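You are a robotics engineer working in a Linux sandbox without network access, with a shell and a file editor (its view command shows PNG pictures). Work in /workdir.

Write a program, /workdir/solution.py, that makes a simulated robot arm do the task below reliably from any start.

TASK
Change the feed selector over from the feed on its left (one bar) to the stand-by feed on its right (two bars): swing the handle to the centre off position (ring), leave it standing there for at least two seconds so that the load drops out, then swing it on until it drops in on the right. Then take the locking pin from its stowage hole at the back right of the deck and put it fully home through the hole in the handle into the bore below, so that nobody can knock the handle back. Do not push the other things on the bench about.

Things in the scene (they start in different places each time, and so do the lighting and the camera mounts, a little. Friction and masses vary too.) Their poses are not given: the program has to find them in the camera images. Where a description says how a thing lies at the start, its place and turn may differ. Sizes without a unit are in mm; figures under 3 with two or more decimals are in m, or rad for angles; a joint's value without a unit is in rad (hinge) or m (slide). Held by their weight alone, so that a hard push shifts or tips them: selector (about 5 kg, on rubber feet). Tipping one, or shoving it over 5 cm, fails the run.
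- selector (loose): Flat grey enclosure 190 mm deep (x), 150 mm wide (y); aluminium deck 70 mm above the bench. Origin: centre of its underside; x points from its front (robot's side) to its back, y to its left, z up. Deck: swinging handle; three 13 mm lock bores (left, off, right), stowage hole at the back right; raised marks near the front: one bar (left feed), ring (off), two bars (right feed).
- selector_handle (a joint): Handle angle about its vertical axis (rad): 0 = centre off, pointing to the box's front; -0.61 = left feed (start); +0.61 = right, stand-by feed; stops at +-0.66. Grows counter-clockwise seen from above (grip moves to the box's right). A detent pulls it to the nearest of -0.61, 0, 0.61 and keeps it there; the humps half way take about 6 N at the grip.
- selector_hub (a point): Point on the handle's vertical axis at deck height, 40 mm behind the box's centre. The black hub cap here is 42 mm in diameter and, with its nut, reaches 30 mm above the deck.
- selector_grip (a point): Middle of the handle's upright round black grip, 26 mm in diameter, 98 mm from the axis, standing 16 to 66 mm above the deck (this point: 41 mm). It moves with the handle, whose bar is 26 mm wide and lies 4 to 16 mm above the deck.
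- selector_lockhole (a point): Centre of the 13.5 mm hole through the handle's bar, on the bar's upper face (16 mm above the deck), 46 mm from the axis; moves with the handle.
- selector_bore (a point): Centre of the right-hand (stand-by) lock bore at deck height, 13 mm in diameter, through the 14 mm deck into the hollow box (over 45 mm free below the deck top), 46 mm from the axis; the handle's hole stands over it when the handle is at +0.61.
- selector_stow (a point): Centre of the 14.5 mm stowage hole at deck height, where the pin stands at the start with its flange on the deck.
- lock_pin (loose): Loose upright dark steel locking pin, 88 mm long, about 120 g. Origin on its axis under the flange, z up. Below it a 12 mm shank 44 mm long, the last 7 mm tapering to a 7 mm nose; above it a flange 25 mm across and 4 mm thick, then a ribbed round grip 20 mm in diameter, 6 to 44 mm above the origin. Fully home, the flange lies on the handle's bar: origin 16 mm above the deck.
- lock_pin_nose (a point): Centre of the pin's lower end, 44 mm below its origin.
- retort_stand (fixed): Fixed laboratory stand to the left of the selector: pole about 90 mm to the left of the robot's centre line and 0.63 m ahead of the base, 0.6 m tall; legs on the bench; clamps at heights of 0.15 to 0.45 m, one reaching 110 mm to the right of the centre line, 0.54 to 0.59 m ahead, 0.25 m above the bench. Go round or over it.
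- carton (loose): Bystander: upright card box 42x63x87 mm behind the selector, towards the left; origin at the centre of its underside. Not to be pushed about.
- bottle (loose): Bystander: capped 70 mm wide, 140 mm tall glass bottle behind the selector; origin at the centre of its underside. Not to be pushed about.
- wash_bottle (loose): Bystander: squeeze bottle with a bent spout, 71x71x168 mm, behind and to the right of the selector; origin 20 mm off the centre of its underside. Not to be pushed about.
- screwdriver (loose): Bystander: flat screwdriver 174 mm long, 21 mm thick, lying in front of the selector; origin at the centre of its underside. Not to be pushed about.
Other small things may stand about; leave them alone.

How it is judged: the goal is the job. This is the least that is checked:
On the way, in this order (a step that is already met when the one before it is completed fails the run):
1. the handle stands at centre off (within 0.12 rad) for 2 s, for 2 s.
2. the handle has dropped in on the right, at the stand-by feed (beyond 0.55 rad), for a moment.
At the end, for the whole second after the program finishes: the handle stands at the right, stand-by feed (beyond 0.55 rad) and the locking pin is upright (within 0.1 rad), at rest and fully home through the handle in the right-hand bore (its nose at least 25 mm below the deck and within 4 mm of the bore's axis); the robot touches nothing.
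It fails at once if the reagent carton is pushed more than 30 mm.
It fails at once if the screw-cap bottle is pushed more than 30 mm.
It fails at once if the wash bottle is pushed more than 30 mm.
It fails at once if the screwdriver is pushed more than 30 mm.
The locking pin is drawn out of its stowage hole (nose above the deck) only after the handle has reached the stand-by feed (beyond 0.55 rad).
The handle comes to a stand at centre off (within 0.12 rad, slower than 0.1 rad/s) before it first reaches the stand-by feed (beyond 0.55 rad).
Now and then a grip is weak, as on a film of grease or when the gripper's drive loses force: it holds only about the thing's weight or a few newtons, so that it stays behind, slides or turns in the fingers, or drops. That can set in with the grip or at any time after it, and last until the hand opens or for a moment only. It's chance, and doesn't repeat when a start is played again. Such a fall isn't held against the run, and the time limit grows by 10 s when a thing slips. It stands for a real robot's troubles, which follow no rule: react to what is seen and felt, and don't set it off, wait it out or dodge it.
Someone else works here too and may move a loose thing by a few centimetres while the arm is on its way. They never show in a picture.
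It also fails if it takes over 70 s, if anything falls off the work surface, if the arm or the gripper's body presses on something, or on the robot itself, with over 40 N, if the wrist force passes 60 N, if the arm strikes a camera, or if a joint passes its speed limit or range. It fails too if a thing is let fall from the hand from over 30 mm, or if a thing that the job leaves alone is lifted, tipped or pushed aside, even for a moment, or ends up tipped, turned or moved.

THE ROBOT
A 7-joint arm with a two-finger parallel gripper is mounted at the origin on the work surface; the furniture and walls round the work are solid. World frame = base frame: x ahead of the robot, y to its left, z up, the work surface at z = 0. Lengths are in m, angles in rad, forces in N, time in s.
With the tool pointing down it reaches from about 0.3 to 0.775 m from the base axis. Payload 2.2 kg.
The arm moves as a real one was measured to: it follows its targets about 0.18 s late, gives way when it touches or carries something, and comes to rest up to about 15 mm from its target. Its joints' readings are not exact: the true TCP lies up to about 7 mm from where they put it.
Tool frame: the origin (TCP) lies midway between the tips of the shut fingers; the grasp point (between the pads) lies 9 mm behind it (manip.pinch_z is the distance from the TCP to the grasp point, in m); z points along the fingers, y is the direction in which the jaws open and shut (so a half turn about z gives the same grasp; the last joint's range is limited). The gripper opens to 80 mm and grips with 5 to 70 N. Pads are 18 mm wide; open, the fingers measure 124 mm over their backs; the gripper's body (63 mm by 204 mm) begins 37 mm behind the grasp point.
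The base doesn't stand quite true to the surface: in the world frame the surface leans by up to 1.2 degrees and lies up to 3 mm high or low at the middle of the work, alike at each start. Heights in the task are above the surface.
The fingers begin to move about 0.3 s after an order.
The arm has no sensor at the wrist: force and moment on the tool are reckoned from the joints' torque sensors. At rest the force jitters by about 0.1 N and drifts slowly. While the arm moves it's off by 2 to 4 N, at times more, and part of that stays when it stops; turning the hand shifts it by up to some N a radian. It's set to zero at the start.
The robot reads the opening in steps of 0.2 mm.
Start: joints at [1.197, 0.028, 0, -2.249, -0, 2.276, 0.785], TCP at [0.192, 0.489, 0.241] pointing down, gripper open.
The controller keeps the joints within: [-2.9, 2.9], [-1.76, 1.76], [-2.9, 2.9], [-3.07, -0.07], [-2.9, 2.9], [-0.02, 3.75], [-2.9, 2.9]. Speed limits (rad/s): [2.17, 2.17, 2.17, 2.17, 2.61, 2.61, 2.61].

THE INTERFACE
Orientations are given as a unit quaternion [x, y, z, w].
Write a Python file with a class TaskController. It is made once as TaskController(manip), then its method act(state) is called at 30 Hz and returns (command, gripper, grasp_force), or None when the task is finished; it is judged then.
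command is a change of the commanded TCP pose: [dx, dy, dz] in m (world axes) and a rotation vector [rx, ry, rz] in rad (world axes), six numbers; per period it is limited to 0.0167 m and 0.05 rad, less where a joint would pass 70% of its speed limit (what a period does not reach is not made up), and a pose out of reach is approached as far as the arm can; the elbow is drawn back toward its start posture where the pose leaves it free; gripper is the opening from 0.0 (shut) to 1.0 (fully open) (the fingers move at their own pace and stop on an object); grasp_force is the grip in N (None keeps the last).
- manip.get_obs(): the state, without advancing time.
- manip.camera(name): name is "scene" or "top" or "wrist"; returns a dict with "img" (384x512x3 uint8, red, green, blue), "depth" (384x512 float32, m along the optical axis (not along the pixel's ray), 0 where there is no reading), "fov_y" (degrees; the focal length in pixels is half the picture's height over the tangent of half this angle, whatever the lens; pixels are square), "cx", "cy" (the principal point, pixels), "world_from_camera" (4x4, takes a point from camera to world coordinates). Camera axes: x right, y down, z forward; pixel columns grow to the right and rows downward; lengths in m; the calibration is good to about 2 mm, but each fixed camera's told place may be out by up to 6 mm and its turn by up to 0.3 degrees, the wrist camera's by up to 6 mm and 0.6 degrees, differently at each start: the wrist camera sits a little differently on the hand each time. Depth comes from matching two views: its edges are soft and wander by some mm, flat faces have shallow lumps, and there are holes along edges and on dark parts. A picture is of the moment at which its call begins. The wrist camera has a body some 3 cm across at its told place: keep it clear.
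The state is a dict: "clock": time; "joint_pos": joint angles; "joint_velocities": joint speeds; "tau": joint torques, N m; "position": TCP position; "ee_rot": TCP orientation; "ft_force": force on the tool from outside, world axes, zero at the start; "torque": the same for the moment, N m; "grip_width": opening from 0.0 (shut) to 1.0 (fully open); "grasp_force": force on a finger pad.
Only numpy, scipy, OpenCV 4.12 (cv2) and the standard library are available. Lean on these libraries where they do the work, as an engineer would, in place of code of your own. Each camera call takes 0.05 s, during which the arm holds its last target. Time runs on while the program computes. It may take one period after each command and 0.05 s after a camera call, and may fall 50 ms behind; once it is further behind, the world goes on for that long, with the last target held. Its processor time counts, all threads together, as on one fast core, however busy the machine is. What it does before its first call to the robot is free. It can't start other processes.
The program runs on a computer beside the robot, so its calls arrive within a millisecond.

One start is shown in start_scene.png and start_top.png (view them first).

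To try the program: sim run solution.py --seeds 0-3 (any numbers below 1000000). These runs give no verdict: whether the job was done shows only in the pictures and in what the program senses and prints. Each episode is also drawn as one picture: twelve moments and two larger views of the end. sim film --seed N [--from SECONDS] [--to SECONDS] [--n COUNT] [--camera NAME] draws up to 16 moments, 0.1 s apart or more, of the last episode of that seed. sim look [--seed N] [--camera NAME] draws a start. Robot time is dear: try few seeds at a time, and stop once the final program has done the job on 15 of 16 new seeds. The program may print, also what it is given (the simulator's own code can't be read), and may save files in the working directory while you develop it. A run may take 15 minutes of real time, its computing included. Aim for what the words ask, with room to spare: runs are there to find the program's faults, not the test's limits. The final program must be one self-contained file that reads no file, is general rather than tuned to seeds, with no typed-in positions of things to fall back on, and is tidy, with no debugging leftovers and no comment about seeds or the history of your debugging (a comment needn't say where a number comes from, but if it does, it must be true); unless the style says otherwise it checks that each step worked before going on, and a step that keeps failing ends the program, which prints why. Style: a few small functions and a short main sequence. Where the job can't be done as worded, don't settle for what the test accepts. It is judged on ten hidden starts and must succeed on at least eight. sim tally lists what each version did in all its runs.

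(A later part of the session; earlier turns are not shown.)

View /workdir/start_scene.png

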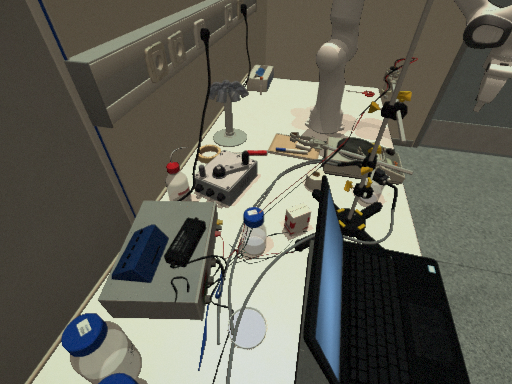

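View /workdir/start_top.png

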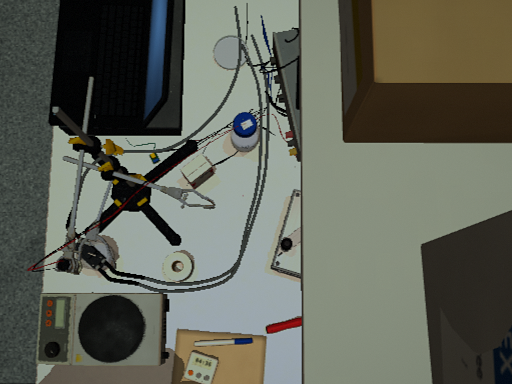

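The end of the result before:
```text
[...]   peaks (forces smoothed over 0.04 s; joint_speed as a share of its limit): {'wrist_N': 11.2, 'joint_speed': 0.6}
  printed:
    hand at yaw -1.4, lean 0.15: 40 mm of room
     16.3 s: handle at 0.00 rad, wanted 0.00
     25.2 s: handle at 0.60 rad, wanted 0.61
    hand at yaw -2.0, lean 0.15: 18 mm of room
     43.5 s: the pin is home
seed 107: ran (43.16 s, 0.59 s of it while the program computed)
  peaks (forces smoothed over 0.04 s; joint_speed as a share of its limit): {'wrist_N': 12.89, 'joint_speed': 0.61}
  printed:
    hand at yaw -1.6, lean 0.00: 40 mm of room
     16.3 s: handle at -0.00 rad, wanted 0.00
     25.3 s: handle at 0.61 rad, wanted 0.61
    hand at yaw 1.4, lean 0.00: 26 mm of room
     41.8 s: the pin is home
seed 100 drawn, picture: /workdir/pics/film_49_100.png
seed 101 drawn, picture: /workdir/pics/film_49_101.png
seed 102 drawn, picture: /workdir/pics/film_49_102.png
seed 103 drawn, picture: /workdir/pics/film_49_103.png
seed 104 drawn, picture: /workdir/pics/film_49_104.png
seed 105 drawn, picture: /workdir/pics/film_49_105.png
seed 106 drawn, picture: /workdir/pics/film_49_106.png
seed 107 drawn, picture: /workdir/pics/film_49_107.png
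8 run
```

```bash
cd /workdir; sim run solution.py --seeds 108-115; python3 - <<'E'
import cv2,glob,numpy as np
F=[sorted(glob.glob('pics/film_*_%d.png'%s))[-1] for s in range(100,116)]
I=[cv2.imread(f) for f in F]
cv2.imwrite('dev/a.png',np.vstack([np.hstack([cv2.resize(i[675:,:600],(480,360)) for i in I[k:k+4]]) for k in range(0,16,4)]))
T=[]
for i in I:
    a,b=(cv2.resize(x[70:170,75:200],None,fx=3.6,fy=3.6,interpolation=cv2.INTER_CUBIC) for x in(i[:225,:300],i[450:675,900:]))
    g=[cv2.cvtColor(x,cv2.COLOR_BGR2GRAY) for x in(a,b)];T.append(np.dstack([g[0],g[0],g[1]]))
cv2.imwrite('dev/b.png',np.vstack([np.hstack(T[k:k+4]) for k in range(0,16,4)]))
E
```

View /workdir/dev/a.png

View /workdir/dev/b.png

```text
seed 108: ran (45.98 s, 0.35 s of it while the program computed)
  peaks (forces smoothed over 0.04 s; joint_speed as a share of its limit): {'wrist_N': 11.22, 'joint_speed': 0.63}
  printed:
    hand at yaw -1.4, lean 0.45: 26 mm of room
     16.4 s: handle at -0.01 rad, wanted 0.00
     25.3 s: handle at 0.61 rad, wanted 0.61
    hand at yaw -0.8, lean 0.45: 15 mm of room
     44.6 s: the pin is home
seed 109: ran (44.91 s, 0.51 s of it while the program computed)
  peaks (forces smoothed over 0.04 s; joint_speed as a share of its limit): {'wrist_N': 11.93, 'joint_speed': 0.63}
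  printed:
    hand at yaw -1.6, lean 0.15: 46 mm of room
     16.3 s: handle at -0.00 rad, wanted 0.00
     25.2 s: handle at 0.61 rad, wanted 0.61
    hand at yaw -0.8, lean 0.30: 21 mm of room
     43.5 s: the pin is home
seed 110: ran (42.19 s, 0.42 s of it while the program computed)
  peaks (forces smoothed over 0.04 s; joint_speed as a share of its limit): {'wrist_N': 11.95, 'joint_speed': 0.62}
  printed:
    hand at yaw 1.0, lean 0.00: 39 mm of room
     16.9 s: handle at -0.01 rad, wanted 0.00
     25.8 s: handle at 0.61 rad, wanted 0.61
    hand at yaw 1.4, lean 0.30: 34 mm of room
     40.8 s: the pin is home
seed 111: ran (43.32 s, 0.62 s of it while the program computed)
  peaks (forces smoothed over 0.04 s; joint_speed as a share of its limit): {'wrist_N': 11.1, 'joint_speed': 0.64}
  printed:
    hand at yaw 1.0, lean 0.00: 42 mm of room
     16.8 s: handle at -0.00 rad, wanted 0.00
     26.1 s: handle at 0.60 rad, wanted 0.61
    hand at yaw 1.4, lean 0.15: 31 mm of room
     41.9 s: the pin is home
seed 112: ran (42.98 s, 0.52 s of it while the program computed)
  peaks (forces smoothed over 0.04 s; joint_speed as a share of its limit): {'wrist_N': 11.44, 'joint_speed': 0.63}
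  printed:
    hand at yaw -1.2, lean 0.15: 41 mm of room
     15.8 s: handle at 0.01 rad, wanted 0.00
     24.7 s: handle at 0.62 rad, wanted 0.61
    hand at yaw -0.4, lean 0.30: 36 mm of room
     41.6 s: the pin is home
seed 113: ran (42.87 s, 0.6 s of it while the program computed)
  peaks (forces smoothed over 0.04 s; joint_speed as a share of its limit): {'wrist_N': 13.59, 'joint_speed': 0.57}
  printed:
    hand at yaw 1.0, lean 0.00: 40 mm of room
     17.1 s: handle at 0.00 rad, wanted 0.00
     26.0 s: handle at 0.60 rad, wanted 0.61
    hand at yaw 1.6, lean 0.00: 25 mm of room
     41.5 s: the pin is home
seed 114: ran (43.88 s, 0.55 s of it while the program computed)
  peaks (forces smoothed over 0.04 s; joint_speed as a share of its limit): {'wrist_N': 12.41, 'joint_speed': 0.6}
  printed:
    hand at yaw -1.2, lean 0.15: 46 mm of room
     16.1 s: handle at 0.00 rad, wanted 0.00
     25.0 s: handle at 0.60 rad, wanted 0.61
    hand at yaw 1.6, lean -0.20: 21 mm of room
     42.5 s: the pin is home
seed 115: ran (50.19 s, 0.42 s of it while the program computed)
  peaks (forces smoothed over 0.04 s; joint_speed as a share of its limit): {'wrist_N': 11.54, 'joint_speed': 0.58}
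  printed:
    hand at yaw -1.6, lean 0.15: 41 mm of room
     16.3 s: handle at -0.00 rad, wanted 0.00
     25.2 s: handle at 0.61 rad, wanted 0.61
    hand at yaw -0.2, lean 0.30: 27 mm of room
     34.8 s: the grip is slipping; setting the pin back
     48.8 s: the pin is home
seed 108 drawn, picture: /workdir/pics/film_57_108.png
seed 109 drawn, picture: /workdir/pics/film_57_109.png
seed 110 drawn, picture: /workdir/pics/film_57_110.png
seed 111 drawn, picture: /workdir/pics/film_57_111.png
seed 112 drawn, picture: /workdir/pics/film_57_112.png
seed 113 drawn, picture: /workdir/pics/film_57_113.png
seed 114 drawn, picture: /workdir/pics/film_57_114.png
seed 115 drawn, picture: /workdir/pics/film_57_115.png
8 run
```

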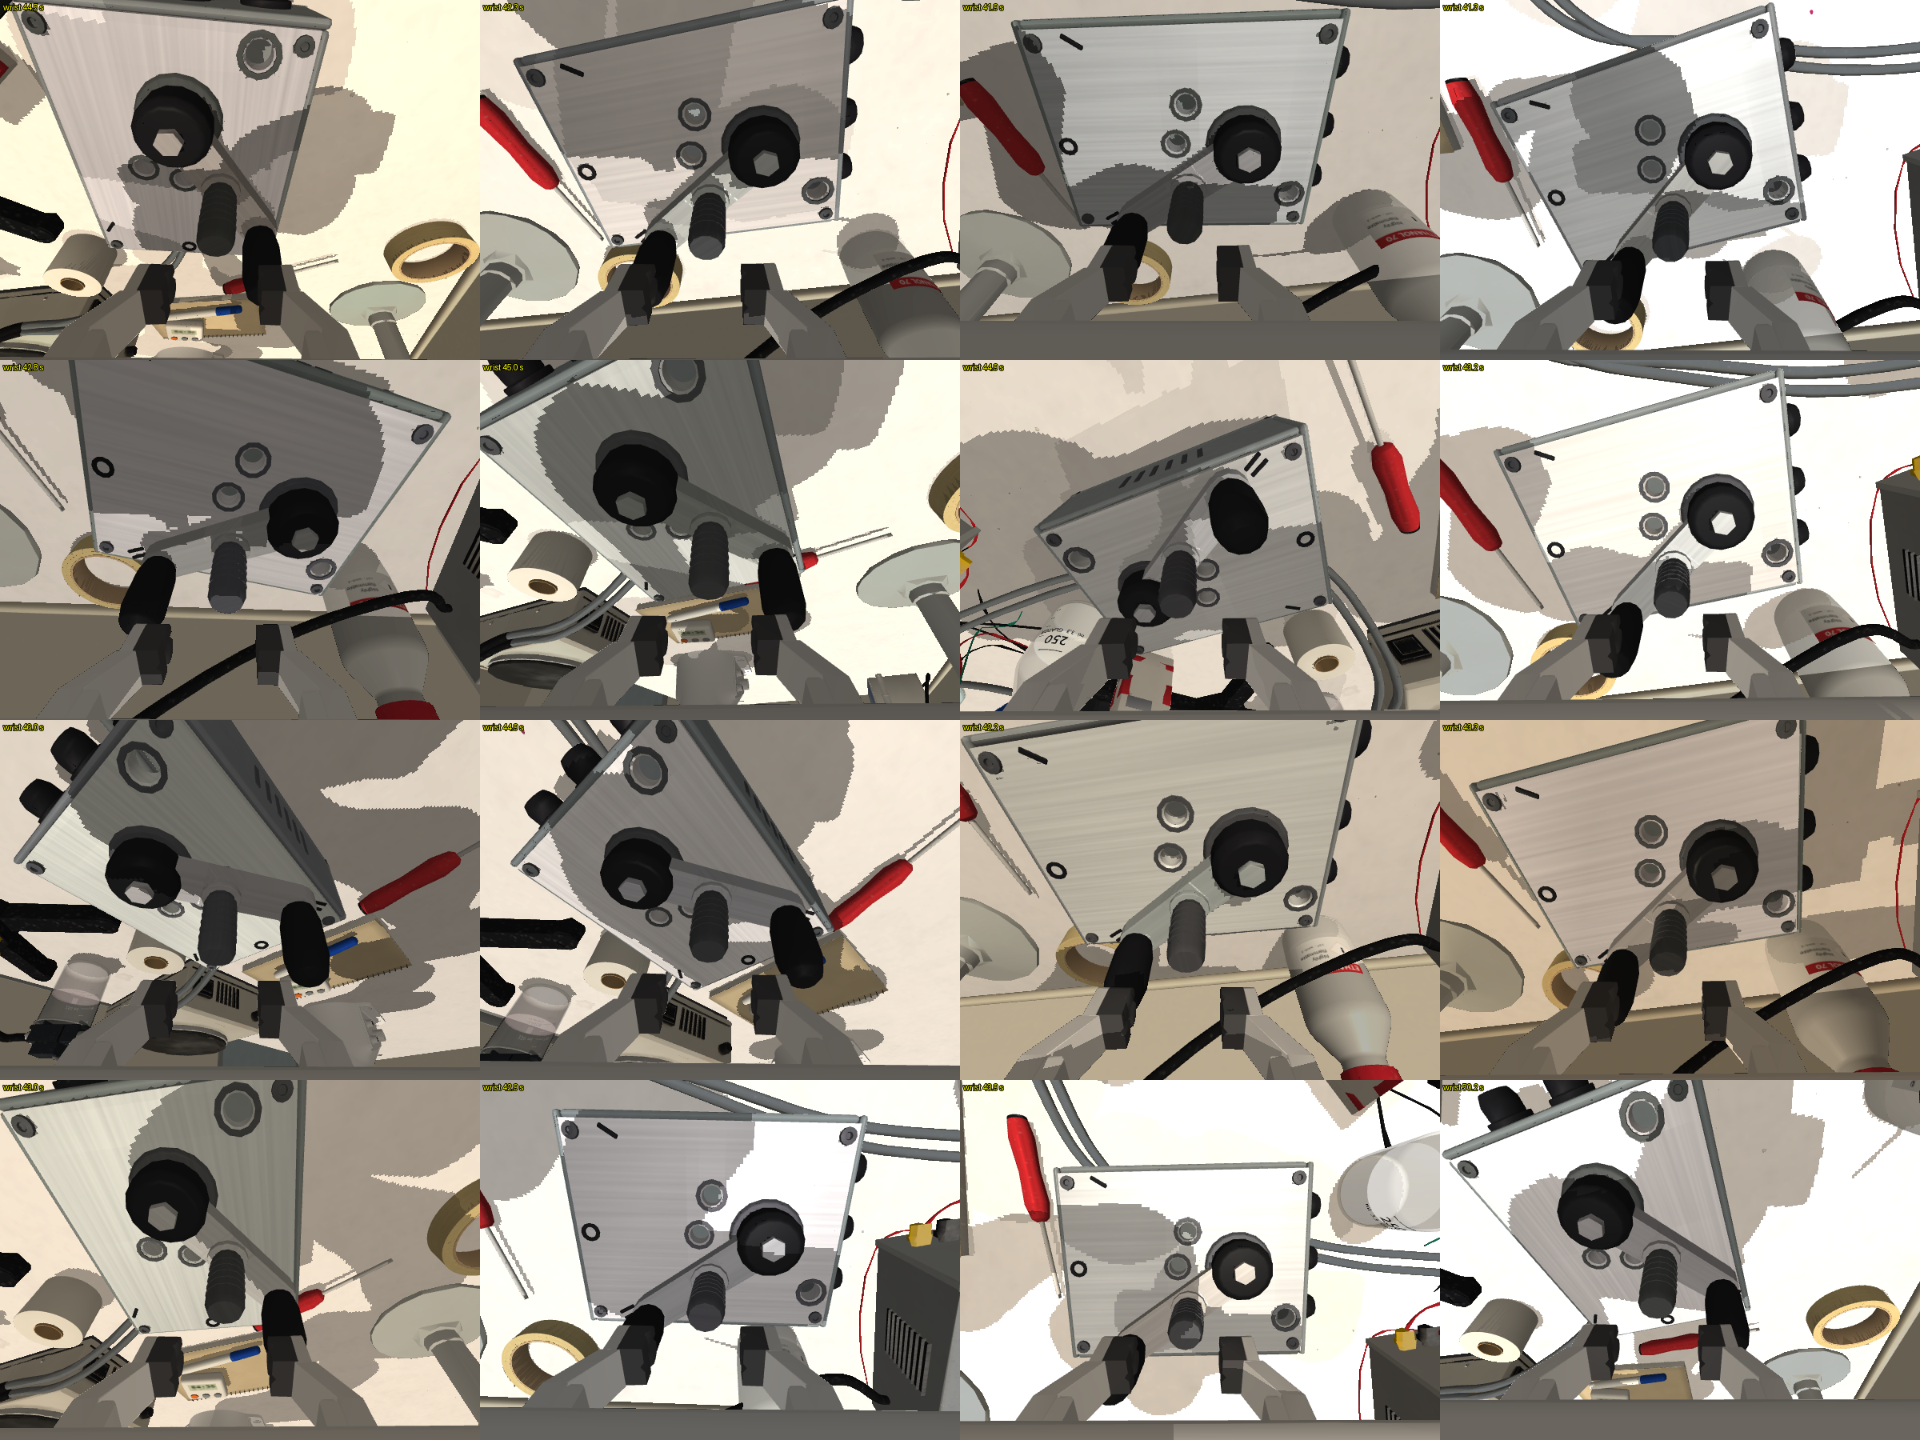

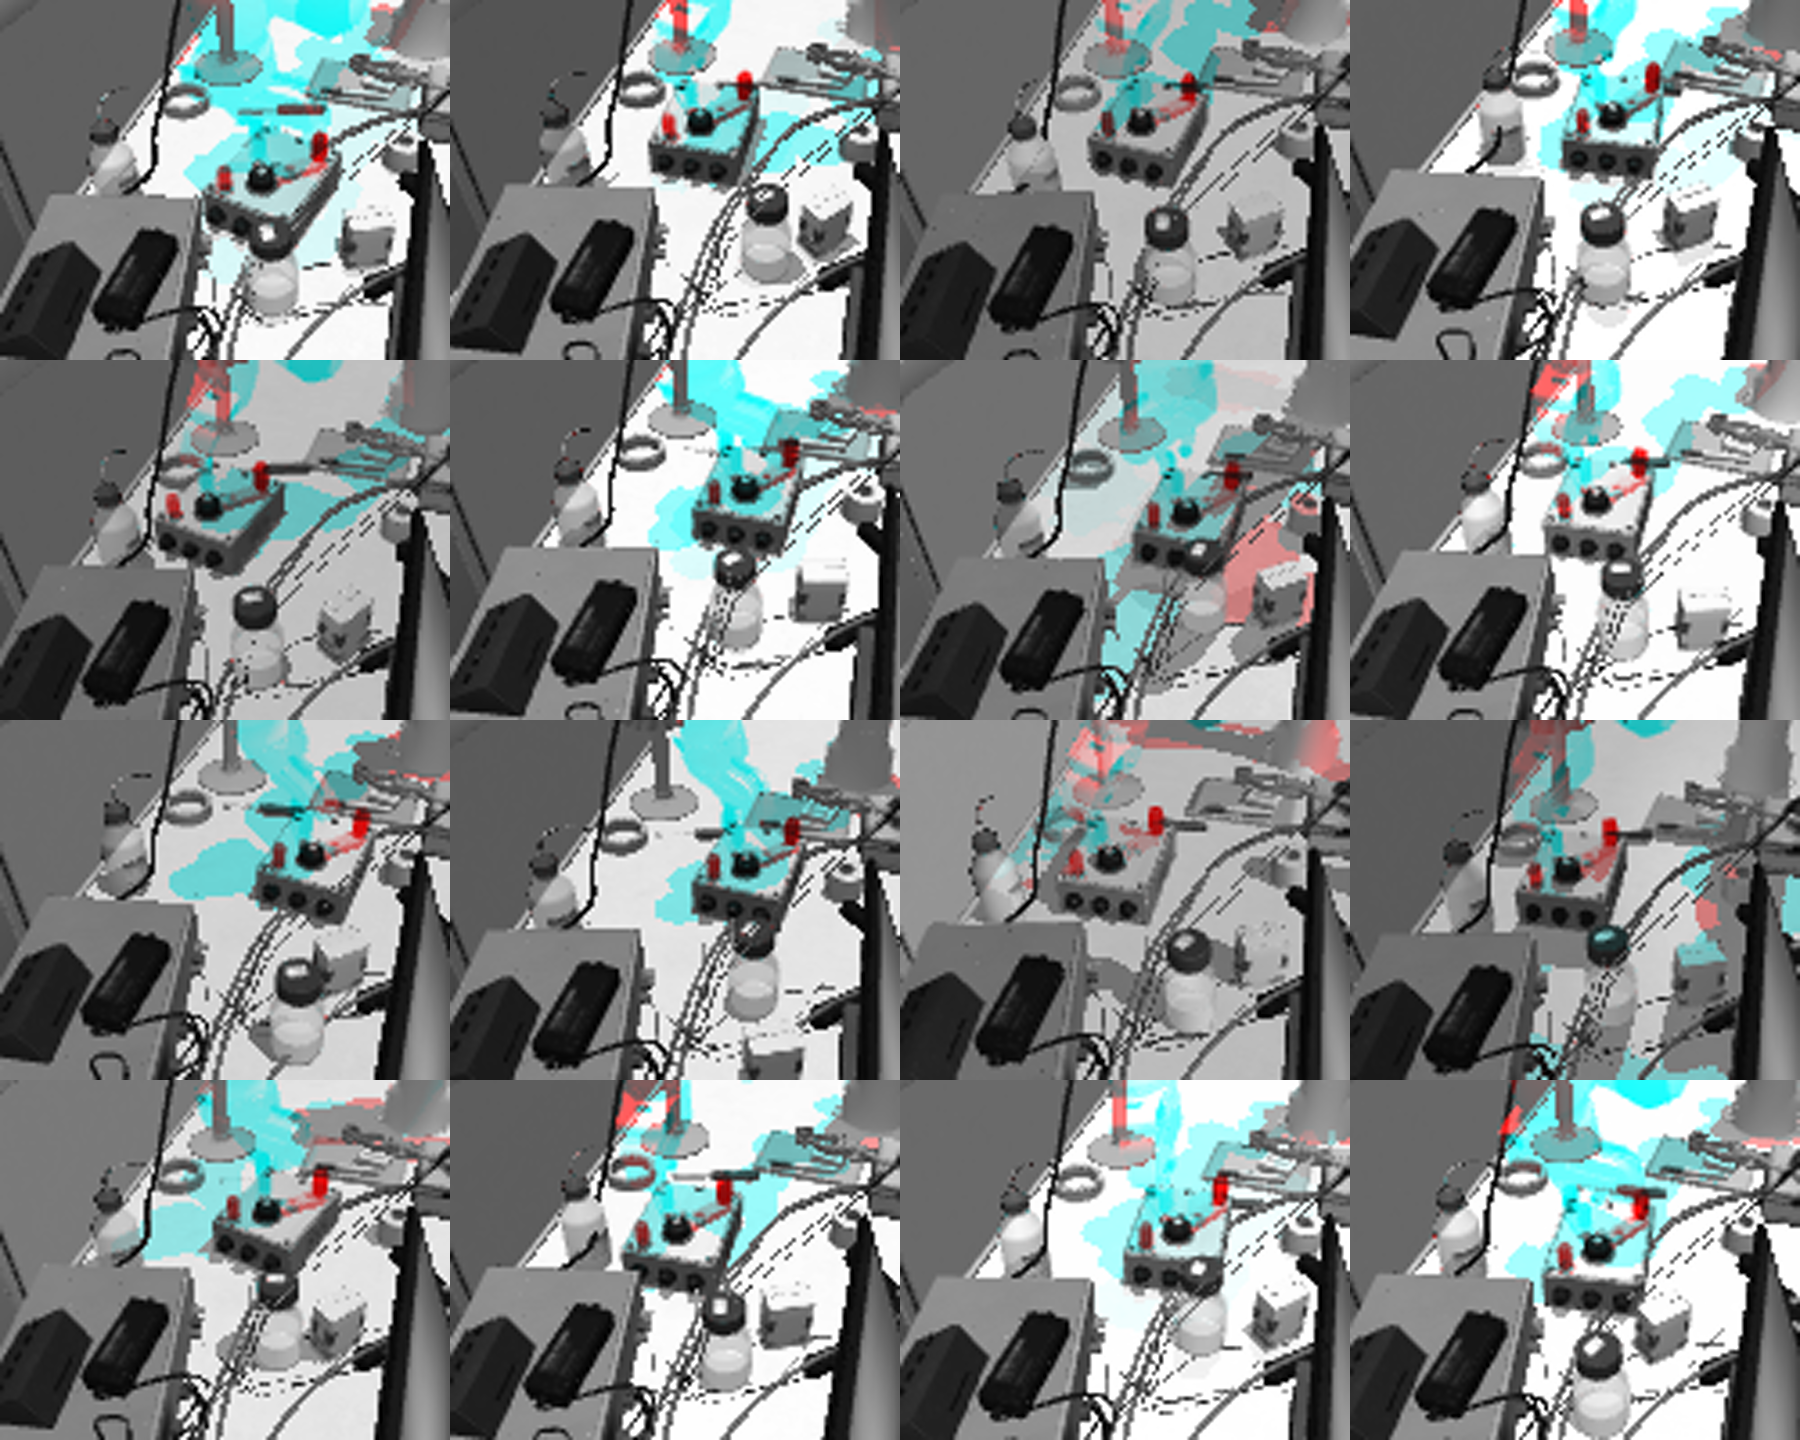

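```bash
cd /workdir; f=$(sim film --seed 110 --from 0 --to 42 --n 16 --camera scene | awk '{print $NF}'); python3 - $f <<'E'
import cv2,sys,numpy as np
i=cv2.imread(sys.argv[1]);h,w=i.shape[0]//4,i.shape[1]//4;print(i.shape)
T=[i[r*h:(r+1)*h,c*w:(c+1)*w][85:125,88:120] for r in range(4) for c in range(4)]
def cap(t):
    t=t.astype(float);m=np.clip(t[...,2]/(t[...,1]+10)-1.3,0,1);y,x=np.indices(m.shape);m[y>24]=0;return (m*x).sum()/m.sum(),(m*y).sum()/m.sum()
print(np.round([cap(t) for t in T],2).T)
cv2.imwrite('dev/a.png',np.vstack([np.hstack([cv2.resize(t,None,fx=7,fy=7,interpolation=0) for t in T[k:k+8]]) for k in(0,8)]))
E
sim tally; grep -n -i "seed\|debug\|print(" solution.py
```

View /workdir/dev/a.png

```text
(900, 1200, 3)
[[10.16 10.17 10.17 10.17 10.17 10.17 10.17 10.17 10.17 10.17 10.17 10.15
  10.15 10.17 10.17 10.17]
 [18.24 18.24 18.24 18.24 18.24 18.24 18.24 18.24 18.24 18.24 18.24 18.22
  18.22 18.24 18.24 18.24]]
version 1, dev/cap.py: 4 runs, on seeds 0-3; peak wrist force 0 N, highest fall 0 mm, largest shift of a thing to be left alone 0 mm
version 2, dev/cap.py: 12 runs, on seeds 4-15; peak wrist force 0 N, highest fall 0 mm, largest shift of a thing to be left alone 0 mm
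version 3, dev/probe.py: 2 runs, on seeds 0,2; peak wrist force 1 N, highest fall 0 mm, largest shift of a thing to be left alone 0 mm
version 4, dev/run.py: 2 runs, on seeds 0-1; peak wrist force 12 N, highest fall 0 mm, largest shift of a thing to be left alone 0 mm
version 5, dev/run.py: 6 runs, on seeds 2-7; peak wrist force 14 N, highest fall 0 mm, largest shift of a thing to be left alone 0 mm
version 6, dev/run.py: 8 runs, on seeds 4,7-13; peak wrist force 19 N, highest fall 0 mm, largest shift of a thing to be left alone 0 mm
version 7, dev/runinj.py: 2 runs, on seeds 14-15; peak wrist force 19 N, highest fall 43 mm, largest shift of a thing to be left alone 0 mm
version 8, dev/runinj.py: 3 runs, on seeds 16-18; peak wrist force 15 N, highest fall 15 mm, largest shift of a thing to be left alone 0 mm
version 9, dev/runinj.py: 2 runs, on seeds 17,19; peak wrist force 11 N, highest fall 12 mm, largest shift of a thing to be left alone 0 mm
version 10, solution.py as it stands: 16 runs, on seeds 100-115; peak wrist force 14 N, highest fall 0 mm, largest shift of a thing to be left alone 0 mm
423:    print(f"hand at yaw {yaw:.1f}, lean {lean:.2f}: {min(room, 0.1) * 1000:.0f} mm of room")
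494:        print(f"{self.state['clock']:5.1f} s: {text}")
885:            print("Giving up:", reason)
```

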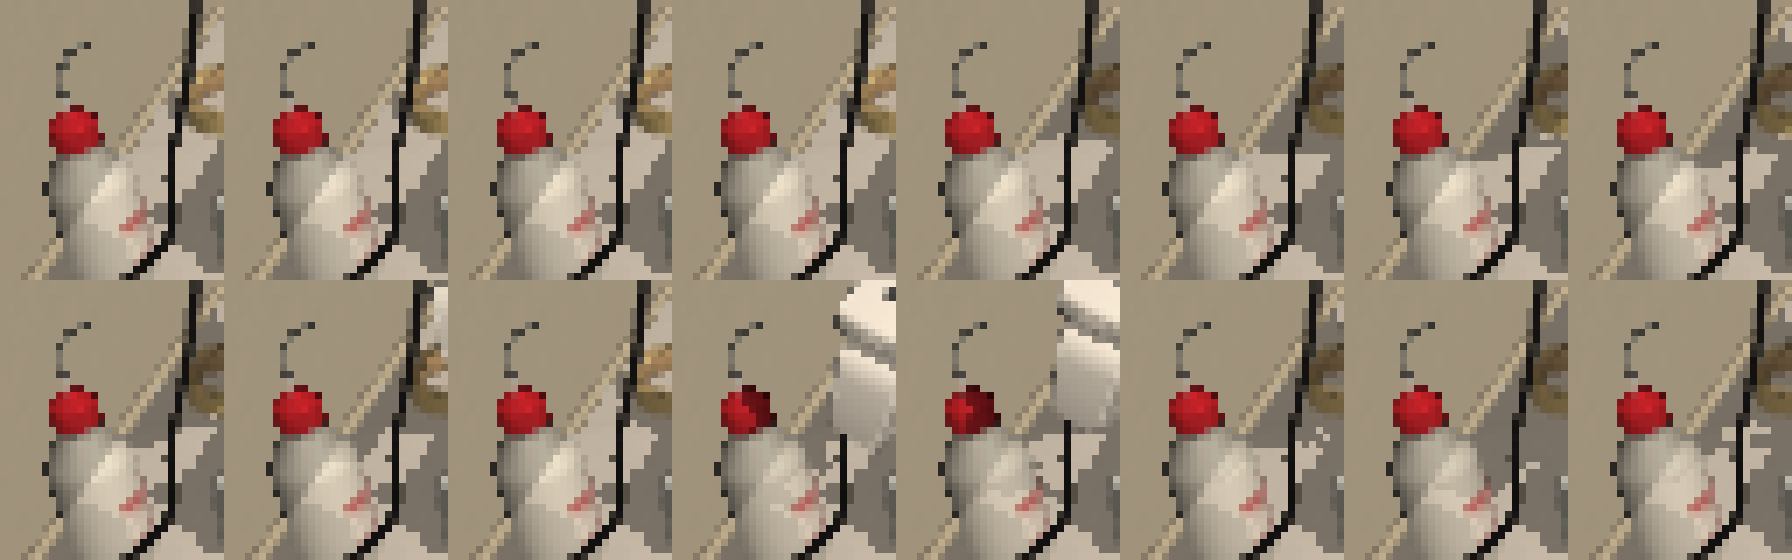

